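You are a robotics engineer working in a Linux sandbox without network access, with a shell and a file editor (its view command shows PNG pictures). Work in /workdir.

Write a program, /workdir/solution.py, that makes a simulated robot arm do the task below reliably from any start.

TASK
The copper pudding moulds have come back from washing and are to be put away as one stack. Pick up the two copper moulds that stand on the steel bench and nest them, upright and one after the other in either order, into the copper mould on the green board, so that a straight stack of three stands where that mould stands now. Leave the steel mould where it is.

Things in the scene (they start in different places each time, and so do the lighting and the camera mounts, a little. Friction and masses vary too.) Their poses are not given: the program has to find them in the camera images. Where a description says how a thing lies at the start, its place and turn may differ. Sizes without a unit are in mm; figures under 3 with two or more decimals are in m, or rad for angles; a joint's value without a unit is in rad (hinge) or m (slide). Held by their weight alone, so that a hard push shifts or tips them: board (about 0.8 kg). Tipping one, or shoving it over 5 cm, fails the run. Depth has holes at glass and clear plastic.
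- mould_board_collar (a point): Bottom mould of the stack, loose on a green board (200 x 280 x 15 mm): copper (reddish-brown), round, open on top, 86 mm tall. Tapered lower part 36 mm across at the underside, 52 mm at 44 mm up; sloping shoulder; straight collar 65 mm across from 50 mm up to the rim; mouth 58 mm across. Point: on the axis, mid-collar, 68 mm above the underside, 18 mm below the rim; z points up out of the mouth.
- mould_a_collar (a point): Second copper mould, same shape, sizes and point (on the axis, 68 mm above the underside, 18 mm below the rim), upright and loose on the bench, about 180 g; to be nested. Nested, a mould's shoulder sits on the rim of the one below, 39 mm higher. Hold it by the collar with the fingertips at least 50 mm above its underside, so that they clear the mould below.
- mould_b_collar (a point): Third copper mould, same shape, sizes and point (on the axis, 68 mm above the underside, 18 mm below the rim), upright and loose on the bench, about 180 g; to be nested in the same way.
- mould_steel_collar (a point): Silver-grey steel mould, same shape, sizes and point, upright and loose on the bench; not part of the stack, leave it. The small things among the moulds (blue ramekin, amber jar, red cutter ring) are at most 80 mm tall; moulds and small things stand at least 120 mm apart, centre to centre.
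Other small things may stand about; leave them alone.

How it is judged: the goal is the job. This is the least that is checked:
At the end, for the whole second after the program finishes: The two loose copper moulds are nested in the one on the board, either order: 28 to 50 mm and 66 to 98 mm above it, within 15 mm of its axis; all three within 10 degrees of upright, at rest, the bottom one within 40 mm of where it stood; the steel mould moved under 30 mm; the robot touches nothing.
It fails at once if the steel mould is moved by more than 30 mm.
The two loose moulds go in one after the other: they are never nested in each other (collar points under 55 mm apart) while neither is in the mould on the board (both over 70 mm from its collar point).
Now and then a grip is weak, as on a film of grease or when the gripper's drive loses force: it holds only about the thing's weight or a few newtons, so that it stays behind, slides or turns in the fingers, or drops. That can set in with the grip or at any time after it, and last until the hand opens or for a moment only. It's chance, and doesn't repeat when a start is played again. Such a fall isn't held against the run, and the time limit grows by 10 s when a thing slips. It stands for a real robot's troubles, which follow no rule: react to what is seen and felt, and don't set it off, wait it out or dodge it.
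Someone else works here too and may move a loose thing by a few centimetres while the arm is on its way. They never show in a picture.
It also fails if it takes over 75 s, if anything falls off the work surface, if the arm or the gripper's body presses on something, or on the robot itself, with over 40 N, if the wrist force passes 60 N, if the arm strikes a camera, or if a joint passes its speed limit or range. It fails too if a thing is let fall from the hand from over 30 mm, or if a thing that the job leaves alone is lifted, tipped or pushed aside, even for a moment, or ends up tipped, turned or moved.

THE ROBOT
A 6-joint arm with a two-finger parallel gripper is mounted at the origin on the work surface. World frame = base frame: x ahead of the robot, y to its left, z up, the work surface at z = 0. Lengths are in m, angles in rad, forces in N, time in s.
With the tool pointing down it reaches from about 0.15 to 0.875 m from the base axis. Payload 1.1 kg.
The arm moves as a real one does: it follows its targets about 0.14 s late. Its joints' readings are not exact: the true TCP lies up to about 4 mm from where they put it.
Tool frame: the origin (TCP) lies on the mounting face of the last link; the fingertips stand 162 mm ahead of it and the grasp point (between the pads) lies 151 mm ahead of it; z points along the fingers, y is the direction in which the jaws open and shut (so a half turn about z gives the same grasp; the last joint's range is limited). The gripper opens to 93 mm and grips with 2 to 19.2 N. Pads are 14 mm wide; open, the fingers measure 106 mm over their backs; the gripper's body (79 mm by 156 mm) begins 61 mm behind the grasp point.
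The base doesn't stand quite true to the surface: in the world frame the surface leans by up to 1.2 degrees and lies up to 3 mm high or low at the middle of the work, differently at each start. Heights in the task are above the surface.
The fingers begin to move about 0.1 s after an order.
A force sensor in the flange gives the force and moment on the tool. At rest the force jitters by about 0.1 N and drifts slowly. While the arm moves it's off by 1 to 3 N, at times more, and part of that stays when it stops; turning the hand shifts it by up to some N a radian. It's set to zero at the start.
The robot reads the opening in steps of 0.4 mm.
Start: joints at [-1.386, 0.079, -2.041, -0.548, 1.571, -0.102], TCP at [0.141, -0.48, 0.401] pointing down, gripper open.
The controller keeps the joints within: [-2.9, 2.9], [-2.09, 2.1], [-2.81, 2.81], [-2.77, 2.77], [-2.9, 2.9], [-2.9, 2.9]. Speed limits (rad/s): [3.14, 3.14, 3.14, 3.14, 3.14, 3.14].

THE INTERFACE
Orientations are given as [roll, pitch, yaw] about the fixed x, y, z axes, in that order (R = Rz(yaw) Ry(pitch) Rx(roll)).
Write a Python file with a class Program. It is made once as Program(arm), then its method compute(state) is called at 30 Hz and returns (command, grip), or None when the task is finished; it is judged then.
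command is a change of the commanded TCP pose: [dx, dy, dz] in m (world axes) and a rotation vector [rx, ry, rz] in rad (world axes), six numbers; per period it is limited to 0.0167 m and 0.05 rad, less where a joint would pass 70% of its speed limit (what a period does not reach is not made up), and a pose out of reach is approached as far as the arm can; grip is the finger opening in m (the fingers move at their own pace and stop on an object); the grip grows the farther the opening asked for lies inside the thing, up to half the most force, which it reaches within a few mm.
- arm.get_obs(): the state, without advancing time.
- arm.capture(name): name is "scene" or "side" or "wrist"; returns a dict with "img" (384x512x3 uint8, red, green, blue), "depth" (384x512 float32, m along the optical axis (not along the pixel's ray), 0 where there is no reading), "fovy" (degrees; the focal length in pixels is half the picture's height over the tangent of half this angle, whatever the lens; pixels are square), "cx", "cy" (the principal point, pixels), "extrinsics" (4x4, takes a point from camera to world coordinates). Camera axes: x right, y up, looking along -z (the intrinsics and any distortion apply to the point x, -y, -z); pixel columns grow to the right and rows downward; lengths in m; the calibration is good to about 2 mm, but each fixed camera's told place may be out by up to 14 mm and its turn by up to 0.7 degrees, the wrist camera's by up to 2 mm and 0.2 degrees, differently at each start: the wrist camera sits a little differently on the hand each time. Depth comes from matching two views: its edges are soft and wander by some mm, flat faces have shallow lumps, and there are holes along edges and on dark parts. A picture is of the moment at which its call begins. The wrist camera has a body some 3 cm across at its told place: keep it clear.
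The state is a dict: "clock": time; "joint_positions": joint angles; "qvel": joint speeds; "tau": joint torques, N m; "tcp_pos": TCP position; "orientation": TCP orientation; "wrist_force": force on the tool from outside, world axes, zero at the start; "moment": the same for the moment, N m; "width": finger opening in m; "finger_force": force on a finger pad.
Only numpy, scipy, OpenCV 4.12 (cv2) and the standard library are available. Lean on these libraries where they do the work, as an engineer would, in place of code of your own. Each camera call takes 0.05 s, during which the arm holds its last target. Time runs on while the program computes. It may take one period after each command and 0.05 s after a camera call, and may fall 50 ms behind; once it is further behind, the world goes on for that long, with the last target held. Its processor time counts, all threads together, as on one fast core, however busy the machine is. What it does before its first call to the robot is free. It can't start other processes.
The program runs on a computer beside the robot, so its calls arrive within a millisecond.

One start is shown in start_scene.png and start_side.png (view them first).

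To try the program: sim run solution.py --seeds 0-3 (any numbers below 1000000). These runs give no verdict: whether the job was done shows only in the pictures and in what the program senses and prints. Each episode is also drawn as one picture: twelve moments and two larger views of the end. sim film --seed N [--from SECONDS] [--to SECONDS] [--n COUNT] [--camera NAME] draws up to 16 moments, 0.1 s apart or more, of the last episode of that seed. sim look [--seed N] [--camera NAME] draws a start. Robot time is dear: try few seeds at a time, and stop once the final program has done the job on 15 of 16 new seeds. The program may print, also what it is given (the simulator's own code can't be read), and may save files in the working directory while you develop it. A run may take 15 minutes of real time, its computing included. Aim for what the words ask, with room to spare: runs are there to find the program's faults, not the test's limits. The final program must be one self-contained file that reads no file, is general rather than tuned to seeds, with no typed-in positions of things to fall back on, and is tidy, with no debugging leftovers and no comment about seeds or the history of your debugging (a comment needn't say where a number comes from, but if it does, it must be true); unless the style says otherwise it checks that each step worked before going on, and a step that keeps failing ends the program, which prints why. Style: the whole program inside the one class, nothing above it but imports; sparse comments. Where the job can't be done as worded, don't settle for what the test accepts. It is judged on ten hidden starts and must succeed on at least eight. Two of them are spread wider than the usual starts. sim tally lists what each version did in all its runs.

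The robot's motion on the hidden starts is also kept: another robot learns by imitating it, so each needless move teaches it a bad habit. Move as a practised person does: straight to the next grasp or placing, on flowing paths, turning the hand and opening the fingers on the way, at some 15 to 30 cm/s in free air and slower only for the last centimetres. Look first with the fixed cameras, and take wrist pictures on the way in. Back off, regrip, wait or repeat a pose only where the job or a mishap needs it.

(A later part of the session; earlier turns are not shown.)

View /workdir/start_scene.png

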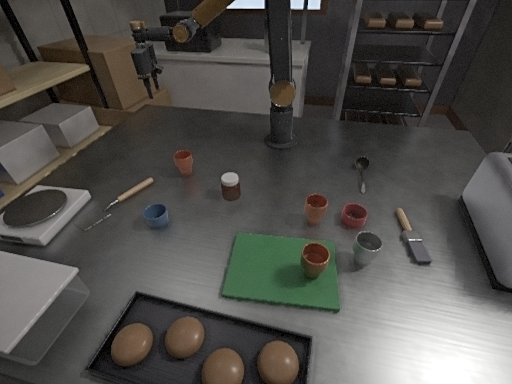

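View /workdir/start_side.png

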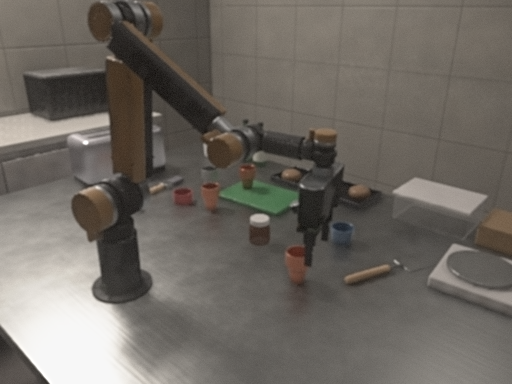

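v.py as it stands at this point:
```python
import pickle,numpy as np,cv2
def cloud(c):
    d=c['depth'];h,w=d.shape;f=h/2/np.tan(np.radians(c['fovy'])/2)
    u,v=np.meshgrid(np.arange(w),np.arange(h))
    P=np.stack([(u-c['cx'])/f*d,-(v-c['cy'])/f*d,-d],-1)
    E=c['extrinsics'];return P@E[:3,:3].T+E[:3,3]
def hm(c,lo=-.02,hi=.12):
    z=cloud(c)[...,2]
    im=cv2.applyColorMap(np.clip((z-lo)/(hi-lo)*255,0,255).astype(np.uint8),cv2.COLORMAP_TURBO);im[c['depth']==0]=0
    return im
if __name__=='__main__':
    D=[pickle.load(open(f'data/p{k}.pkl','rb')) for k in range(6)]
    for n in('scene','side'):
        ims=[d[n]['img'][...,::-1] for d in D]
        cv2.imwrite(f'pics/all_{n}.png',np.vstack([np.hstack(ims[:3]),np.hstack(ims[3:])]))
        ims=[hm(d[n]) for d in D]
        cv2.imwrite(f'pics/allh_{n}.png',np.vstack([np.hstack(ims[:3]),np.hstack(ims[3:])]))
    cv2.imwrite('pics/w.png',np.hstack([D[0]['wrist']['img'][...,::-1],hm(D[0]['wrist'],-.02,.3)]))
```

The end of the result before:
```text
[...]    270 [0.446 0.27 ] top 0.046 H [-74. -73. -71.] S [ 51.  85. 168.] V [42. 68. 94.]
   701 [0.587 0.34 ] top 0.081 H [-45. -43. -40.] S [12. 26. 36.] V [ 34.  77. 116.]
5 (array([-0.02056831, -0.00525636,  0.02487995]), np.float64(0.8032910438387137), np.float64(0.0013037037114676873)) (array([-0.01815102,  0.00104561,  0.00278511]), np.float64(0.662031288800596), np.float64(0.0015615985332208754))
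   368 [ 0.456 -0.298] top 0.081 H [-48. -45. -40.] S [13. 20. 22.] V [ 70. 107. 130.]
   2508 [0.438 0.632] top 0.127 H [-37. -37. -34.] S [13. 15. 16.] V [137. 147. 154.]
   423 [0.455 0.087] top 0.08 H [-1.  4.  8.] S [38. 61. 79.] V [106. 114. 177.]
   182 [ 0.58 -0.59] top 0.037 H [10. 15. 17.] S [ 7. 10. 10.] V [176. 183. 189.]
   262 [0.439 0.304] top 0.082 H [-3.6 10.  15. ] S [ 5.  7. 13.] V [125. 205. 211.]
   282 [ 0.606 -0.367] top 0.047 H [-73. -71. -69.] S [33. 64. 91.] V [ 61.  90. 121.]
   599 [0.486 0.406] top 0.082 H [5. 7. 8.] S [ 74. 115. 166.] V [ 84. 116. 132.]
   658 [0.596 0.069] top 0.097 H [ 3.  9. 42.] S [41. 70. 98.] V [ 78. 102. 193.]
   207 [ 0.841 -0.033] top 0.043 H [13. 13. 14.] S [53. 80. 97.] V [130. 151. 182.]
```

```bash
cd /workdir; cat > probe2.py <<'E'
import numpy as np, pickle, cv2
from scipy.spatial.transform import Rotation as Rot
from scipy import ndimage as ni
def cloud(c):
    d=c['depth'];h,w=d.shape;f=h/2/np.tan(np.radians(c['fovy'])/2)
    u,v=np.meshgrid(np.arange(w),np.arange(h))
    P=np.stack([(u-c['cx'])/f*d,-(v-c['cy'])/f*d,-d],-1)
    E=c['extrinsics'];return P@E[:3,:3].T+E[:3,3]
def plane(P):
    Q=P[(abs(P[:,2])<.04)&(P[:,0]>.15)&(P[:,0]<.8)&(abs(P[:,1])<.55)][::7]
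    A=np.c_[Q[:,:2],np.ones(len(Q))];k=np.ones(len(Q),bool)
    for t in(.012,.007,.004,.003,.003):
        c=np.linalg.lstsq(A[k],Q[k,2],rcond=None)[0];k=abs(A@c-Q[:,2])<t
    return c
class Program:
    def __init__(s, arm): s.arm=arm; s.g=s.main(); s.log=[]; s.caps=[]; s.grip=.093
    def compute(s, st):
        s.st=st; c=next(s.g,None); s.log.append((st,s.p.copy()))
        if c is None:
            pickle.dump((s.log,s.caps),open('/workdir/data/run.pkl','wb')); return None
        return c,s.grip
    def cap(s,n,tag):
        o=s.arm.get_obs();c=s.arm.capture(n);s.caps.append((n,tag,o,c));return c
    def go(s,p,yaw,T,tag=None):
        p0=s.p.copy();y0=s.yaw;n=int(T*30)
        for i in range(1,n+1):
            u=i/n;u=u**3*(10-15*u+6*u*u)
            if tag and i%8==0:s.cap('wrist',tag)
            q=p0+(p-p0)*u;y=y0+(yaw-y0)*u
            c=np.r_[q-s.p,0,0,y-s.yaw];s.p=q;s.yaw=y;yield c
    def wait(s,T):
        for i in range(int(T*30)):yield np.zeros(6)
    def refine(s,xy,z0):
        c=s.cap('wrist','still');P=cloud(c)[c['depth']>0];pl=plane(P);z=pl@[*xy,1]+z0
        Q=P[(P[:,2]>z+.065)&(P[:,2]<z+.095)&(np.linalg.norm(P[:,:2]-xy,axis=1)<.07)][:,:2]
        from scipy.optimize import least_squares
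        r=least_squares(lambda c:np.linalg.norm(Q-c,axis=1)-.031,Q.mean(0),loss='cauchy',f_scale=.002)
        print(xy,r.x,z);return np.r_[r.x,z]
    def main(s):
        s.p=s.st['tcp_pos']-[0,0,.151];s.yaw=s.st['orientation'][2]
        c=s.cap('scene','start');P=cloud(c);ok=c['depth']>0;pl=plane(P[ok]);h=P[...,2]-P[...,:2]@pl[:2]-pl[2]
        hsv=cv2.cvtColor(c['img'],cv2.COLOR_RGB2HSV)
        L,n=ni.label(ok&(h>.05)&(h<.13)&(P[...,0]>.1)&(np.hypot(P[...,0],P[...,1])<.75));M=[]
        for i in range(1,n+1):
            m=L==i
            if m.sum()>100 and np.median(hsv[m][:,1])>55:M.append((np.percentile(h[m],97),P[m][:,:2].mean(0)))
        M.sort(key=lambda m:-m[0]);S=M[0][1];A=min((m[1] for m in M[1:]),key=lambda p:p[1])
        ya=np.arctan2(A[1],A[0]);ys=np.arctan2(S[1],S[0])
        yield from s.go(np.r_[A,.16],ya,2,'appr');yield from s.wait(.4)
        A=s.refine(A,0)
        yield from s.go(A+[0,0,.12],ya,.6);yield from s.wait(.3);s.cap('wrist','hover')
        yield from s.go(A+[0,0,.068],ya,.8);yield from s.wait(.3);s.cap('wrist','open')
        s.grip=.05;yield from s.wait(1);s.cap('wrist','closed')
        yield from s.go(A+[0,0,.22],ya,1.2,'lift');
        yield from s.go(np.r_[S,.22],ys,2.2,'carry');yield from s.wait(.4);s.cap('scene','above')
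        S=s.refine(S,.015)
        yield from s.go(S+[0,0,.17],ys,.8);yield from s.wait(.3);s.cap('wrist','hover2')
        yield from s.go(S+[0,0,.039+.068+.01],ys,1,'down');yield from s.go(S+[0,0,.039+.068-.004],ys,1.2);yield from s.wait(.4);s.cap('wrist','seated')
        s.grip=.093;yield from s.wait(.8);s.cap('wrist','released')
        yield from s.go(S+[0,0,.22],ys,1,'up');yield from s.wait(.3);s.cap('wrist','end');s.cap('scene','end')
E
sim run probe2.py --seeds 0; ls pics; cat > a2.py <<'E'
import pickle,numpy as np,cv2
from v import *
log,caps=pickle.load(open('data/run.pkl','rb'))
ims=[]
for i,(n,t,o,c) in enumerate(caps):
    print(i,n,t,round(o['clock'],3),o['tcp_pos'].round(4))
    im=c['img'][...,::-1].copy();cv2.putText(im,f'{i} {t}',(5,25),0,.8,(0,255,255),2);ims.append(cv2.resize(im,(320,240)))
while len(ims)%6:ims.append(ims[0]*0)
cv2.imwrite('pics/caps.png',np.vstack([np.hstack(ims[i:i+6]) for i in range(0,len(ims),6)]))
E
python3 a2.py
```

View /workdir/pics/caps.png

```text
seed 0: ran (18.22 s, 0.07 s of it while the program computed)
  peaks (forces smoothed over 0.04 s; joint_speed as a share of its limit): {'wrist_N': 12.61, 'joint_speed': 0.23}
  printed:
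    [ 0.49740313 -0.30605147] [ 0.50128889 -0.3025893 ] -0.002233426960455639
    [0.5937489  0.13083836] [0.59841101 0.12912529] 0.017230516986012905
seed 0 drawn, picture: /workdir/pics/film_7_0.png
1 run
all_scene.png
all_side.png
allh_scene.png
allh_side.png
film_7_0.png
w.png
0 scene start 0.0 [ 0.1414 -0.4793  0.4001]
1 wrist appr 0.283 [ 0.142  -0.4791  0.4004]
2 wrist appr 0.6 [ 0.16   -0.4706  0.3964]
3 wrist appr 0.917 [ 0.211  -0.4457  0.385 ]
4 wrist appr 1.233 [ 0.2894 -0.4073  0.3647]
5 wrist appr 1.55 [ 0.3761 -0.3648  0.3429]
6 wrist appr 1.867 [ 0.4475 -0.3296  0.3247]
7 wrist appr 2.183 [ 0.4874 -0.3108  0.3145]
8 wrist still 2.8 [ 0.4973 -0.3064  0.3119]
9 wrist hover 3.825 [ 0.5014 -0.3029  0.2699]
10 wrist open 4.975 [ 0.5014 -0.3029  0.2179]
11 wrist closed 6.025 [ 0.5014 -0.3028  0.2178]
12 wrist lift 6.308 [ 0.5013 -0.3027  0.2178]
13 wrist lift 6.625 [ 0.5007 -0.3023  0.2439]
14 wrist lift 6.942 [ 0.501  -0.3025  0.3016]
15 wrist lift 7.258 [ 0.501  -0.3025  0.3528]
16 wrist carry 7.708 [ 0.5014 -0.3021  0.369 ]
17 wrist carry 8.025 [ 0.5052 -0.2855  0.3697]
18 wrist carry 8.342 [ 0.5159 -0.2355  0.3699]
19 wrist carry 8.658 [ 0.5334 -0.1548  0.3706]
20 wrist carry 8.975 [ 0.553  -0.0583  0.3719]
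21 wrist carry 9.292 [0.5719 0.0318 0.3726]
22 wrist carry 9.608 [0.5853 0.0965 0.3728]
23 wrist carry 9.925 [0.5925 0.1257 0.372 ]
24 scene above 10.475 [0.5938 0.1304 0.3718]
25 wrist still 10.525 [0.5938 0.1304 0.3718]
26 wrist hover2 11.675 [0.5985 0.1289 0.3393]
27 wrist down 11.958 [0.5985 0.1289 0.3383]
28 wrist down 12.275 [0.5985 0.1289 0.3241]
29 wrist down 12.592 [0.5985 0.1289 0.2993]
30 wrist seated 14.475 [0.5995 0.129  0.2769]
31 wrist released 15.325 [0.5984 0.1288 0.2716]
32 wrist up 15.608 [0.5981 0.1288 0.2717]
33 wrist up 15.925 [0.5984 0.1288 0.304 ]
34 wrist up 16.242 [0.5985 0.1288 0.3588]
35 wrist end 16.825 [0.5985 0.1288 0.3884]
36 scene end 16.875 [0.5985 0.1288 0.3885]
```

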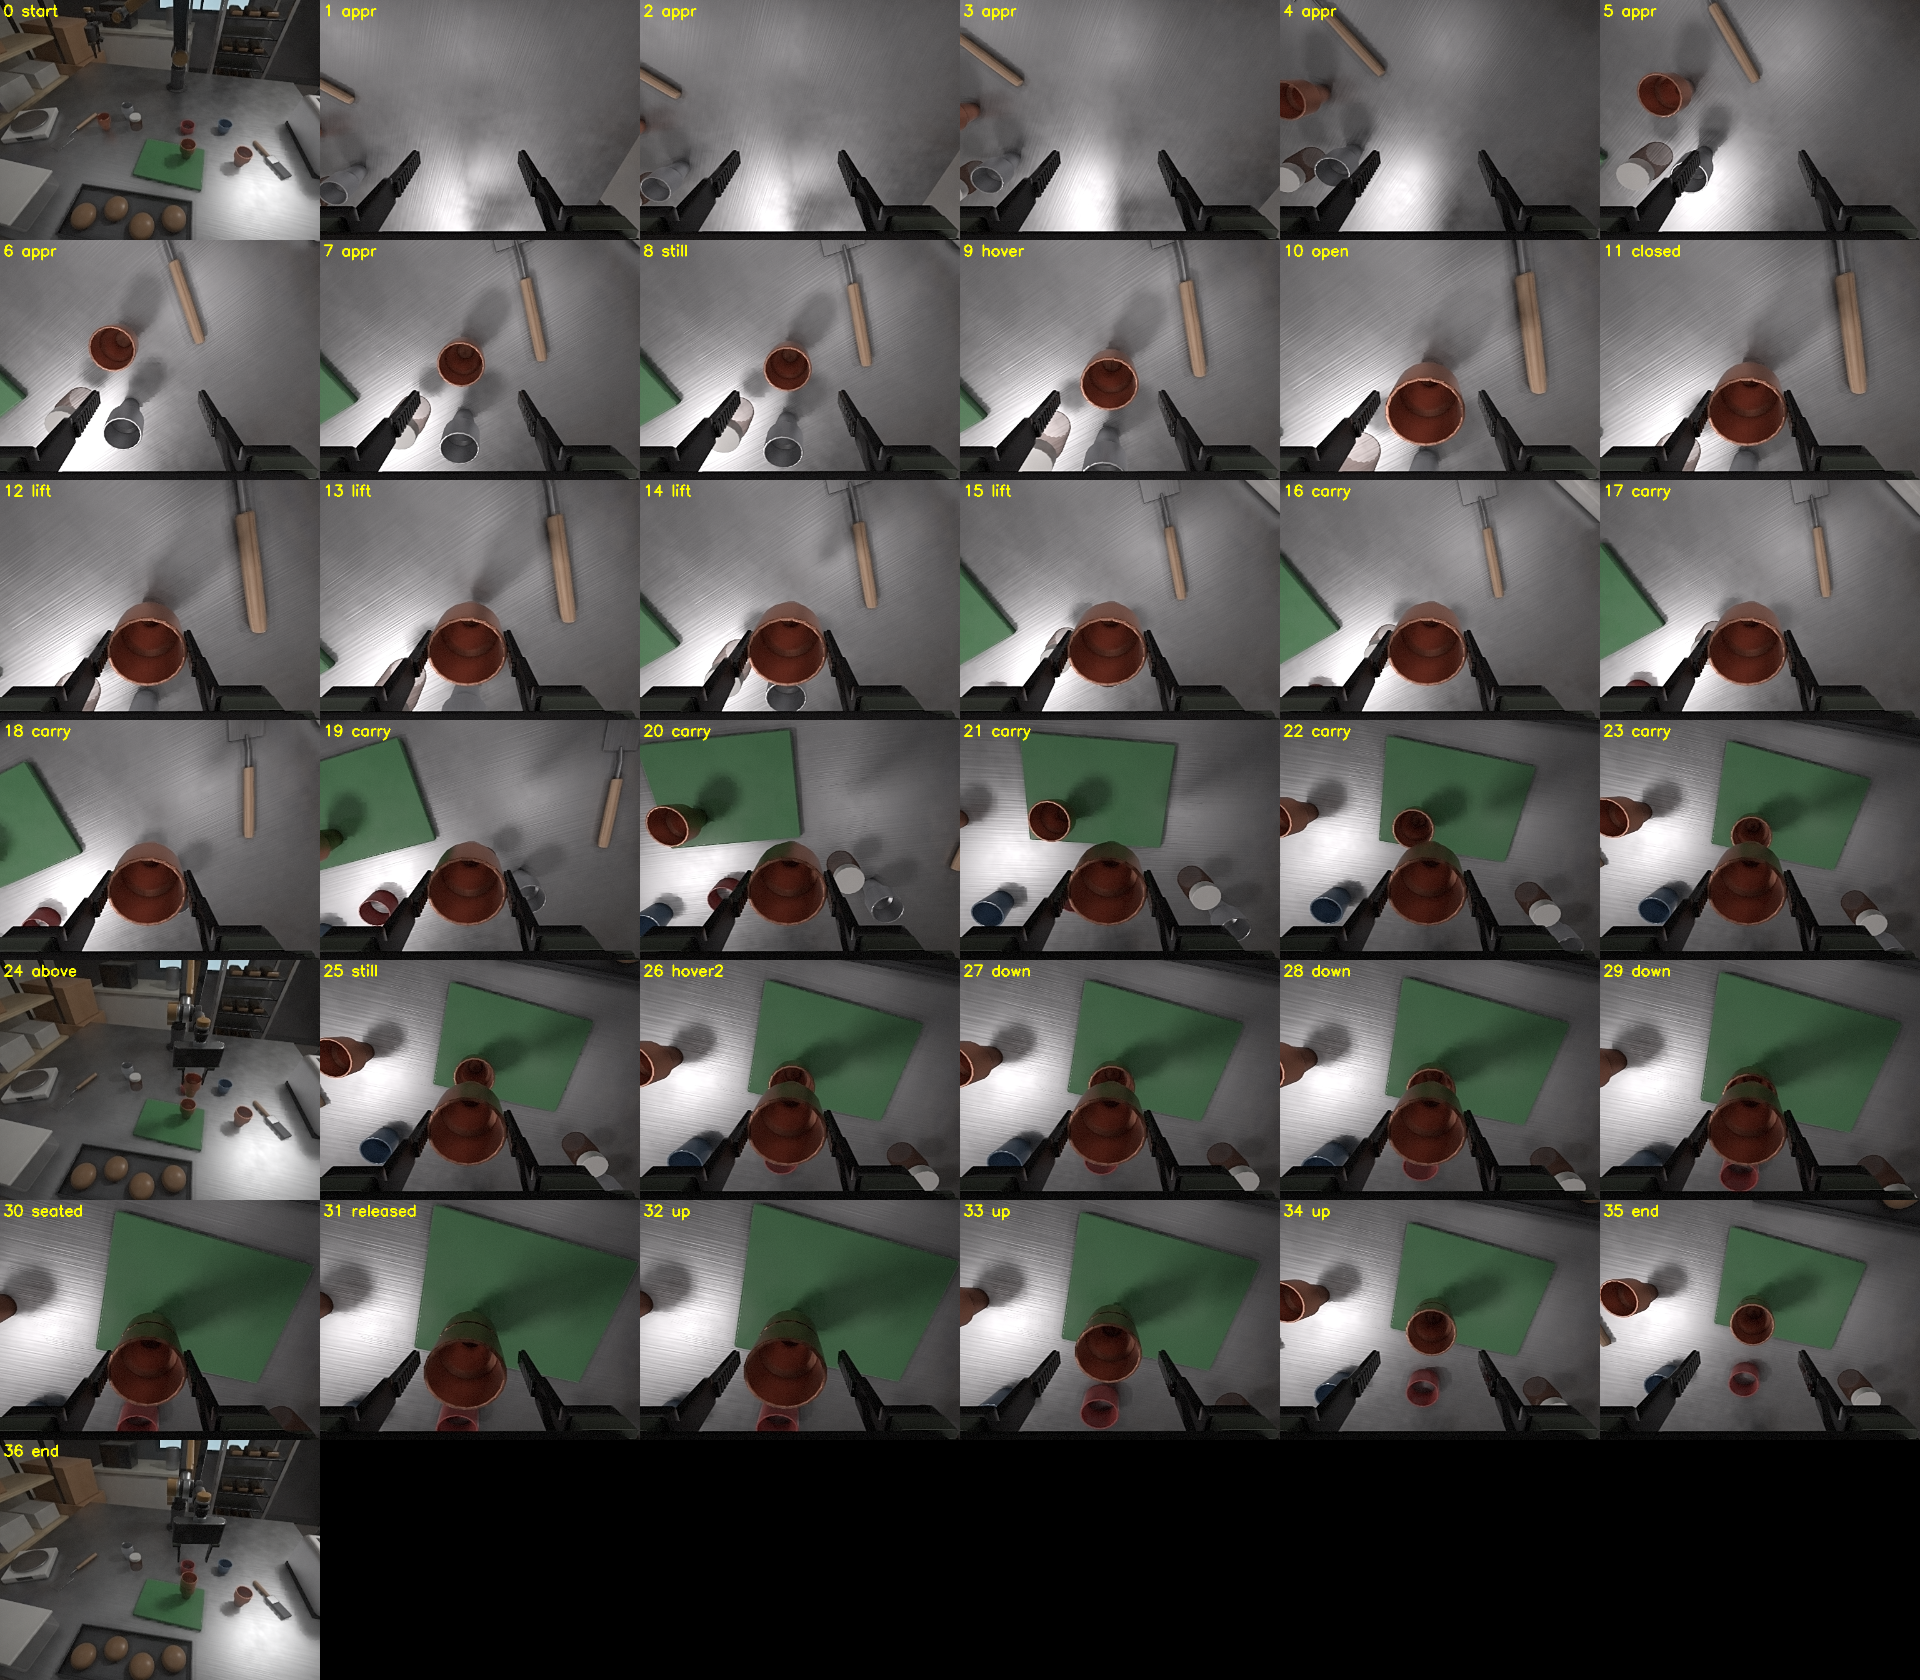

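```bash
cd /workdir; cp data/run.pkl data/run0.pkl; cat > a3.py <<'E'
import pickle,numpy as np,cv2
from v import *
np.set_printoptions(precision=4,suppress=True,linewidth=200)
log,caps=pickle.load(open('data/run0.pkl','rb'))
for i,(s,p) in enumerate(log):
    t=s['clock']
    if (1<t<1.9) or (5<t<5.7) or (i%4==0 and 5.7<t<15.4):print(f"{t:.3f}",p,s['tcp_pos']-[0,0,.151]-p,s['wrist_force'].round(1),round(s['width'],4),round(s['finger_force'],1))
ims=[];hs=[]
for i,c0 in((0,(.4975,-.305,.006)),(6,(.5013,-.3026,-.002)),(8,(.5013,-.3026,-.002)),(9,(.5013,-.3026,-.002)),(10,(.5013,-.3026,-.002)),(11,(.5013,-.3026,-.002)),(25,(.5984,.1291,.018)),(35,(.5984,.1291,.057))):
    c=caps[i][3];P=cloud(c)[c['depth']>0]-c0;r=np.hypot(P[:,0],P[:,1])
    im=np.zeros((720,300,3),np.uint8)
    pr=np.array([(0,0),(18,0),(26,44),(32.5,50),(32.5,86),(29,86),(29,51),(22.5,45),(15,3.5),(0,3.5)])
    cv2.polylines(im,[np.c_[pr[:,0]*6,600-pr[:,1]*6].astype(np.int32)],False,(0,0,255))
    x=(r*6000).astype(int);y=(600-P[:,2]*6000).astype(int);k=(x<300)&(y>=0)&(y<720);im[y[k],x[k]]=255;ims.append(im)
cv2.imwrite('pics/prof.png',np.hstack(ims))
cv2.imwrite('pics/h.png',np.hstack([hm(caps[9][3],0,.1),hm(caps[11][3],0,.1),hm(caps[26][3],0.03,.22)]))
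E
python3 a3.py
```

View /workdir/pics/prof.png

View /workdir/pics/h.png

```text
1.033 [ 0.2754 -0.4141  0.2156] [-0.0381 -0.0187  0.0116] [-1.6  0.5  0.4] 0.0928 0.0
1.067 [ 0.2863 -0.4088  0.2129] [-0.0424 -0.0208  0.0128] [-2.4  0.6  0.1] 0.0928 0.0
1.100 [ 0.2972 -0.4035  0.2101] [-0.0458 -0.0226  0.0139] [-2.3 -0.2 -0.1] 0.0928 0.0
1.133 [ 0.3083 -0.3981  0.2073] [-0.0484 -0.0239  0.0146] [-1.9  0.3 -0.1] 0.0928 0.0
1.167 [ 0.3194 -0.3927  0.2046] [-0.0501 -0.0248  0.0151] [-2.  -0.3 -0.2] 0.0928 0.0
1.200 [ 0.3305 -0.3873  0.2018] [-0.0514 -0.0252  0.015 ] [-1.5  0.6 -0.3] 0.0928 0.0
1.233 [ 0.3416 -0.3819  0.199 ] [-0.0522 -0.0254  0.0147] [-2.4  0.2 -0.4] 0.0928 0.0
1.317 [ 0.3526 -0.3765  0.1963] [-0.0385 -0.0184  0.0106] [-2.   0.7 -1. ] 0.0928 0.0
1.350 [ 0.3634 -0.3713  0.1936] [-0.0419 -0.0198  0.0112] [-2.8  0.4 -1.2] 0.0928 0.0
1.383 [ 0.374  -0.3661  0.1909] [-0.045  -0.0213  0.0121] [-2.7  0.8 -0. ] 0.0928 0.0
1.417 [ 0.3844 -0.361   0.1883] [-0.0471 -0.0224  0.0129] [-3.6 -0.2 -0.6] 0.0928 0.0
1.450 [ 0.3945 -0.3561  0.1858] [-0.0481 -0.023   0.0134] [-3.3 -1.1  0. ] 0.0928 0.0
1.483 [ 0.4043 -0.3514  0.1833] [-0.0482 -0.0232  0.0136] [-3.  -0.1  0.5] 0.0928 0.0
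1.517 [ 0.4137 -0.3468  0.181 ] [-0.0477 -0.0229  0.0135] [-2.8  0.5 -0.1] 0.0928 0.0
1.550 [ 0.4227 -0.3424  0.1787] [-0.0466 -0.0224  0.0132] [-3.1  0.3  0.1] 0.0928 0.0
1.633 [ 0.4313 -0.3382  0.1766] [-0.0324 -0.0152  0.0091] [-2.1  0.1  0.5] 0.0928 0.0
1.667 [ 0.4393 -0.3343  0.1745] [-0.034  -0.0157  0.0092] [-3.  -0.3 -0.2] 0.0928 0.0
1.700 [ 0.4469 -0.3306  0.1726] [-0.0352 -0.0162  0.0095] [-3.9 -0.5 -0.2] 0.0928 0.0
1.733 [ 0.454  -0.3272  0.1709] [-0.0354 -0.0164  0.0098] [-3.3 -0.  -0.1] 0.0928 0.0
1.767 [ 0.4606 -0.324   0.1692] [-0.0348 -0.0162  0.0099] [-3.9  0.3 -0.5] 0.0928 0.0
1.800 [ 0.4665 -0.3211  0.1677] [-0.0334 -0.0155  0.0096] [-4.1 -0.3 -0.2] 0.0928 0.0
1.833 [ 0.4719 -0.3184  0.1664] [-0.0315 -0.0146  0.0092] [-3.8 -0.3 -0.2] 0.0928 0.0
1.867 [ 0.4768 -0.3161  0.1652] [-0.0292 -0.0135  0.0085] [-3.3 -0.4 -0.2] 0.0928 0.0
5.058 [ 0.5013 -0.3026  0.0658] [ 0.0001 -0.0003  0.0012] [-4.3 -0.6 -0.2] 0.0928 0.0
5.092 [ 0.5013 -0.3026  0.0658] [ 0.0001 -0.0003  0.0012] [-4.2 -0.5 -0. ] 0.0928 0.0
5.125 [ 0.5013 -0.3026  0.0658] [ 0.0001 -0.0003  0.0012] [-4.6 -0.7 -0.1] 0.0928 0.0
5.158 [ 0.5013 -0.3026  0.0658] [ 0.0001 -0.0003  0.0012] [-4.5 -0.7 -0.1] 0.0897 0.0
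5.192 [ 0.5013 -0.3026  0.0658] [ 0.0001 -0.0003  0.0012] [-4.2 -0.7  0.1] 0.0831 0.0
5.225 [ 0.5013 -0.3026  0.0658] [ 0.0001 -0.0003  0.0011] [-4.2 -0.6 -0. ] 0.0745 0.0
5.258 [ 0.5013 -0.3026  0.0658] [ 0.0001 -0.0002  0.001 ] [-1.5  2.4  0.7] 0.0655 4.8
5.292 [ 0.5013 -0.3026  0.0658] [ 0.0001 -0.0003  0.001 ] [-4.3 -1.   0.7] 0.0655 9.6
5.325 [ 0.5013 -0.3026  0.0658] [ 0.0001 -0.0002  0.001 ] [-4.  -0.4  0.8] 0.0655 9.6
5.358 [ 0.5013 -0.3026  0.0658] [ 0.0001 -0.0002  0.001 ] [-4.2 -0.4  1.1] 0.0655 9.6
5.392 [ 0.5013 -0.3026  0.0658] [ 0.0001 -0.0002  0.001 ] [-4.2 -0.4  0.9] 0.0655 9.6
5.425 [ 0.5013 -0.3026  0.0658] [ 0.0001 -0.0002  0.001 ] [-4.1 -0.5  0.8] 0.0655 9.6
5.458 [ 0.5013 -0.3026  0.0658] [ 0.0001 -0.0002  0.001 ] [-4.2 -0.7  0.8] 0.0655 9.6
5.492 [ 0.5013 -0.3026  0.0658] [ 0.0001 -0.0002  0.001 ] [-3.9 -0.5  1. ] 0.0655 9.6
5.525 [ 0.5013 -0.3026  0.0658] [ 0.0001 -0.0002  0.001 ] [-4.1 -0.7  0.8] 0.0655 9.6
5.558 [ 0.5013 -0.3026  0.0658] [ 0.0001 -0.0002  0.001 ] [-4.  -0.5  0.9] 0.0655 9.6
5.592 [ 0.5013 -0.3026  0.0658] [ 0.0001 -0.0002  0.001 ] [-4.4 -0.4  0.7] 0.0655 9.6
5.625 [ 0.5013 -0.3026  0.0658] [ 0.0001 -0.0002  0.001 ] [-4.2 -0.2  1. ] 0.0655 9.6
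5.658 [ 0.5013 -0.3026  0.0658] [ 0.0001 -0.0002  0.001 ] [-3.9 -0.4  0.8] 0.0655 9.6
5.692 [ 0.5013 -0.3026  0.0658] [ 0.0001 -0.0002  0.001 ] [-4.2 -0.5  0.8] 0.0655 9.6
5.825 [ 0.5013 -0.3026  0.0658] [ 0.0001 -0.0002  0.001 ] [-4.5 -0.2  2. ] 0.0655 9.6
5.958 [ 0.5013 -0.3026  0.0658] [ 0.0001 -0.0002  0.001 ] [-4.7  0.   1.9] 0.0655 9.6
6.142 [ 0.5013 -0.3026  0.0665] [ 0.0001 -0.0002  0.0002] [-4.5 -0.2  2.2] 0.0655 9.6
6.275 [ 0.5013 -0.3026  0.0739] [ 0.0001 -0.0002 -0.0071] [-3.3 -1.2  2.3] 0.0655 9.6
6.458 [ 0.5013 -0.3026  0.0917] [-0.0005  0.0002 -0.0194] [-4.2 -0.8 -2.6] 0.0655 9.6
6.592 [ 0.5013 -0.3026  0.1185] [-0.0007  0.0003 -0.0312] [-4.4 -0.9 -2.8] 0.0655 9.6
6.775 [ 0.5013 -0.3026  0.1497] [-0.0003  0.0001 -0.0318] [-4.2 -0.9 -2.3] 0.0655 9.6
6.908 [ 0.5013 -0.3026  0.1794] [-0.0003  0.0001 -0.0364] [-4.9 -0.2 -1.9] 0.0655 9.6
7.092 [ 0.5013 -0.3026  0.202 ] [-0.0002  0.     -0.0235] [-4.6 -0.2 -1.7] 0.0655 9.6
7.225 [ 0.5013 -0.3026  0.2145] [-0.0003  0.0001 -0.0172] [-4.1 -0.6 -1.8] 0.0655 9.6
7.408 [ 0.5013 -0.3026  0.2177] [-0.0002  0.     -0.0038] [-4.4 -0.6 -1.6] 0.0655 9.6
7.542 [ 0.5014 -0.3022  0.2178] [-0.0002 -0.0004 -0.0007] [-3.8  0.1 -1.8] 0.0655 9.6
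7.675 [ 0.5022 -0.2982  0.2178] [-0.0009 -0.0043 -0.    ] [-4.2 -0.5 -2.1] 0.0655 9.6
7.858 [ 0.5046 -0.2872  0.2178] [-0.0019 -0.0114  0.0012] [-3.9 -1.3 -1.3] 0.0655 9.6
7.992 [ 0.5088 -0.2675  0.2179] [-0.0044 -0.0217  0.0007] [-5.  -1.9 -1.9] 0.0655 9.6
8.175 [ 0.5149 -0.2387  0.2181] [-0.0058 -0.0287  0.0009] [-5.  -1.4 -1.5] 0.0655 9.6
8.308 [ 0.5228 -0.2017  0.2183] [-0.0086 -0.0418  0.0006] [-5.1 -2.1 -1.7] 0.0655 9.6
8.492 [ 0.5321 -0.1581  0.2185] [-0.009  -0.0441  0.0009] [-5.4 -2.1 -1.3] 0.0655 9.6
8.625 [ 0.5423 -0.1104  0.2188] [-0.0113 -0.0553  0.0007] [-5.4 -3.5 -2.4] 0.0655 9.6
8.808 [ 0.5528 -0.0613  0.219 ] [-0.0104 -0.0503  0.0009] [-5.6 -3.  -2.1] 0.0655 9.6
8.942 [ 0.5629 -0.0136  0.2193] [-0.0124 -0.0564  0.0014] [-7.  -3.4 -1.9] 0.0655 9.6
9.125 [0.5722 0.0299 0.2195] [-0.0105 -0.0448  0.0017] [-6.2 -3.5 -1.1] 0.0655 9.6
9.258 [0.5801 0.0669 0.2197] [-0.0103 -0.0449  0.0019] [-6.3 -3.4 -1.4] 0.0655 9.6
9.442 [0.5863 0.0957 0.2198] [-0.0076 -0.03    0.0016] [-6.9 -3.5 -0.9] 0.0655 9.6
9.575 [0.5905 0.1155 0.2199] [-0.0064 -0.0249  0.0019] [-6.3 -3.8 -1.8] 0.0655 9.6
9.758 [0.5928 0.1265 0.22  ] [-0.0033 -0.012   0.0012] [-6.6 -4.3 -1.7] 0.0655 9.6
9.892 [0.5937 0.1305 0.22  ] [-0.0016 -0.0066  0.001 ] [-7.4 -4.4 -1.6] 0.0655 9.6
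10.075 [0.5937 0.1308 0.22  ] [-0.0002 -0.0013  0.0008] [-7.  -4.  -1.6] 0.0655 9.6
10.208 [0.5937 0.1308 0.22  ] [-0.     -0.0007  0.0009] [-6.7 -4.1 -1.8] 0.0655 9.6
10.342 [0.5937 0.1308 0.22  ] [ 0.     -0.0006  0.0009] [-6.6 -4.4 -1.7] 0.0655 9.6
10.475 [0.5938 0.1308 0.22  ] [ 0.0001 -0.0004  0.0009] [-6.6 -4.5 -1.5] 0.0655 9.6
10.708 [0.594  0.1307 0.2179] [-0.0002 -0.0002  0.0029] [-6.7 -4.3 -1.6] 0.0655 9.6
10.842 [0.595  0.1304 0.211 ] [-0.0007  0.0002  0.0086] [-6.8 -4.3 -1.4] 0.0655 9.6
10.975 [0.5964 0.1298 0.2011] [-0.0012  0.0009  0.0128] [-6.6 -4.6 -1.2] 0.0655 9.6
11.108 [0.5977 0.1294 0.1922] [-0.0014  0.0013  0.0116] [-7.  -4.5 -1.8] 0.0655 9.6
11.242 [0.5983 0.1292 0.1878] [-0.0009  0.0007  0.0067] [-6.8 -4.  -1.9] 0.0655 9.6
11.375 [0.5984 0.1291 0.1872] [-0.0002  0.0001  0.002 ] [-6.9 -4.5 -1.8] 0.0655 9.6
11.508 [0.5984 0.1291 0.1872] [ 0.0001 -0.0002  0.001 ] [-6.7 -4.  -1.8] 0.0655 9.6
11.642 [0.5984 0.1291 0.1872] [ 0.0001 -0.0002  0.0011] [-7.  -4.1 -1.3] 0.0655 9.6
11.825 [0.5984 0.1291 0.1862] [ 0.     -0.0003  0.002 ] [-6.5 -3.9 -1.3] 0.0655 9.6
11.958 [0.5984 0.1291 0.1808] [ 0.0001 -0.0003  0.0066] [-6.2 -4.  -1.5] 0.0655 9.6
12.142 [0.5984 0.1291 0.1704] [ 0.0001 -0.0003  0.0116] [-6.5 -4.2 -1.4] 0.0655 9.6
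12.275 [0.5984 0.1291 0.1574] [ 0.0001 -0.0003  0.0156] [-7.  -3.7 -1.3] 0.0655 9.6
12.458 [0.5984 0.1291 0.1454] [ 0.0001 -0.0003  0.0137] [-7.1 -3.8 -1. ] 0.0655 9.6
12.592 [0.5984 0.1291 0.1373] [ 0.0001 -0.0003  0.011 ] [-7.  -3.6 -1.6] 0.0655 9.6
12.775 [0.5984 0.1291 0.1344] [ 0.0001 -0.0003  0.0043] [-6.7 -3.8 -1.7] 0.0655 9.6
12.908 [0.5984 0.1291 0.1342] [ 0.0001 -0.0003  0.0016] [-6.8 -4.4 -1.6] 0.0655 9.6
13.042 [0.5984 0.1291 0.1337] [ 0.0001 -0.0003  0.0015] [-6.6 -4.2 -1.1] 0.0655 9.6
13.175 [0.5984 0.1291 0.1323] [ 0.0001 -0.0003  0.0026] [-6.7 -4.2 -1.3] 0.0655 9.6
13.308 [0.5984 0.1291 0.1301] [ 0.0001 -0.0003  0.0035] [-6.8 -4.3 -1.5] 0.0655 9.6
13.442 [0.5984 0.1291 0.1272] [ 0.0001 -0.0003  0.0041] [-7.3 -3.6 -1.4] 0.0655 9.6
13.575 [0.5984 0.1291 0.1244] [ 0.0001 -0.0003  0.0041] [-6.6 -4.4 -1.6] 0.0655 9.6
13.708 [0.5984 0.1291 0.1221] [ 0.0003 -0.0002  0.0042] [-6.4 -3.7  2.2] 0.0655 9.6
13.842 [0.5984 0.1291 0.1207] [ 0.0007 -0.0001  0.0053] [-8.2 -3.4  8.2] 0.0655 9.6
13.975 [0.5984 0.1291 0.1203] [ 0.001  -0.0001  0.0056] [-9.7 -3.4 11.9] 0.0655 9.6
14.108 [0.5984 0.1291 0.1202] [ 0.0011 -0.0001  0.0056] [-9.6 -3.2 12.5] 0.0655 9.6
14.242 [0.5984 0.1291 0.1202] [ 0.0011 -0.0001  0.0056] [-9.5 -3.3 12.6] 0.0655 9.6
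14.375 [0.5984 0.1291 0.1202] [ 0.0011 -0.0001  0.0056] [-9.7 -3.3 12.6] 0.0655 9.6
14.558 [0.5984 0.1291 0.1202] [ 0.0011 -0.0001  0.0056] [-9.6 -3.6 12.7] 0.0655 9.6
14.692 [0.5984 0.1291 0.1202] [ 0.0004 -0.0003  0.0029] [-6.8 -4.1 -0.4] 0.0757 0.0
14.825 [0.5984 0.1291 0.1202] [ 0.     -0.0003  0.0005] [-6.5 -4.   0.3] 0.092 0.0
14.958 [0.5984 0.1291 0.1202] [ 0.     -0.0003  0.0004] [-6.6 -4.   0.3] 0.0928 0.0
15.092 [0.5984 0.1291 0.1202] [ 0.     -0.0003  0.0004] [-6.7 -4.1  0.4] 0.0928 0.0
15.225 [0.5984 0.1291 0.1202] [ 0.     -0.0003  0.0004] [-6.7 -4.1  0.6] 0.0928 0.0
```

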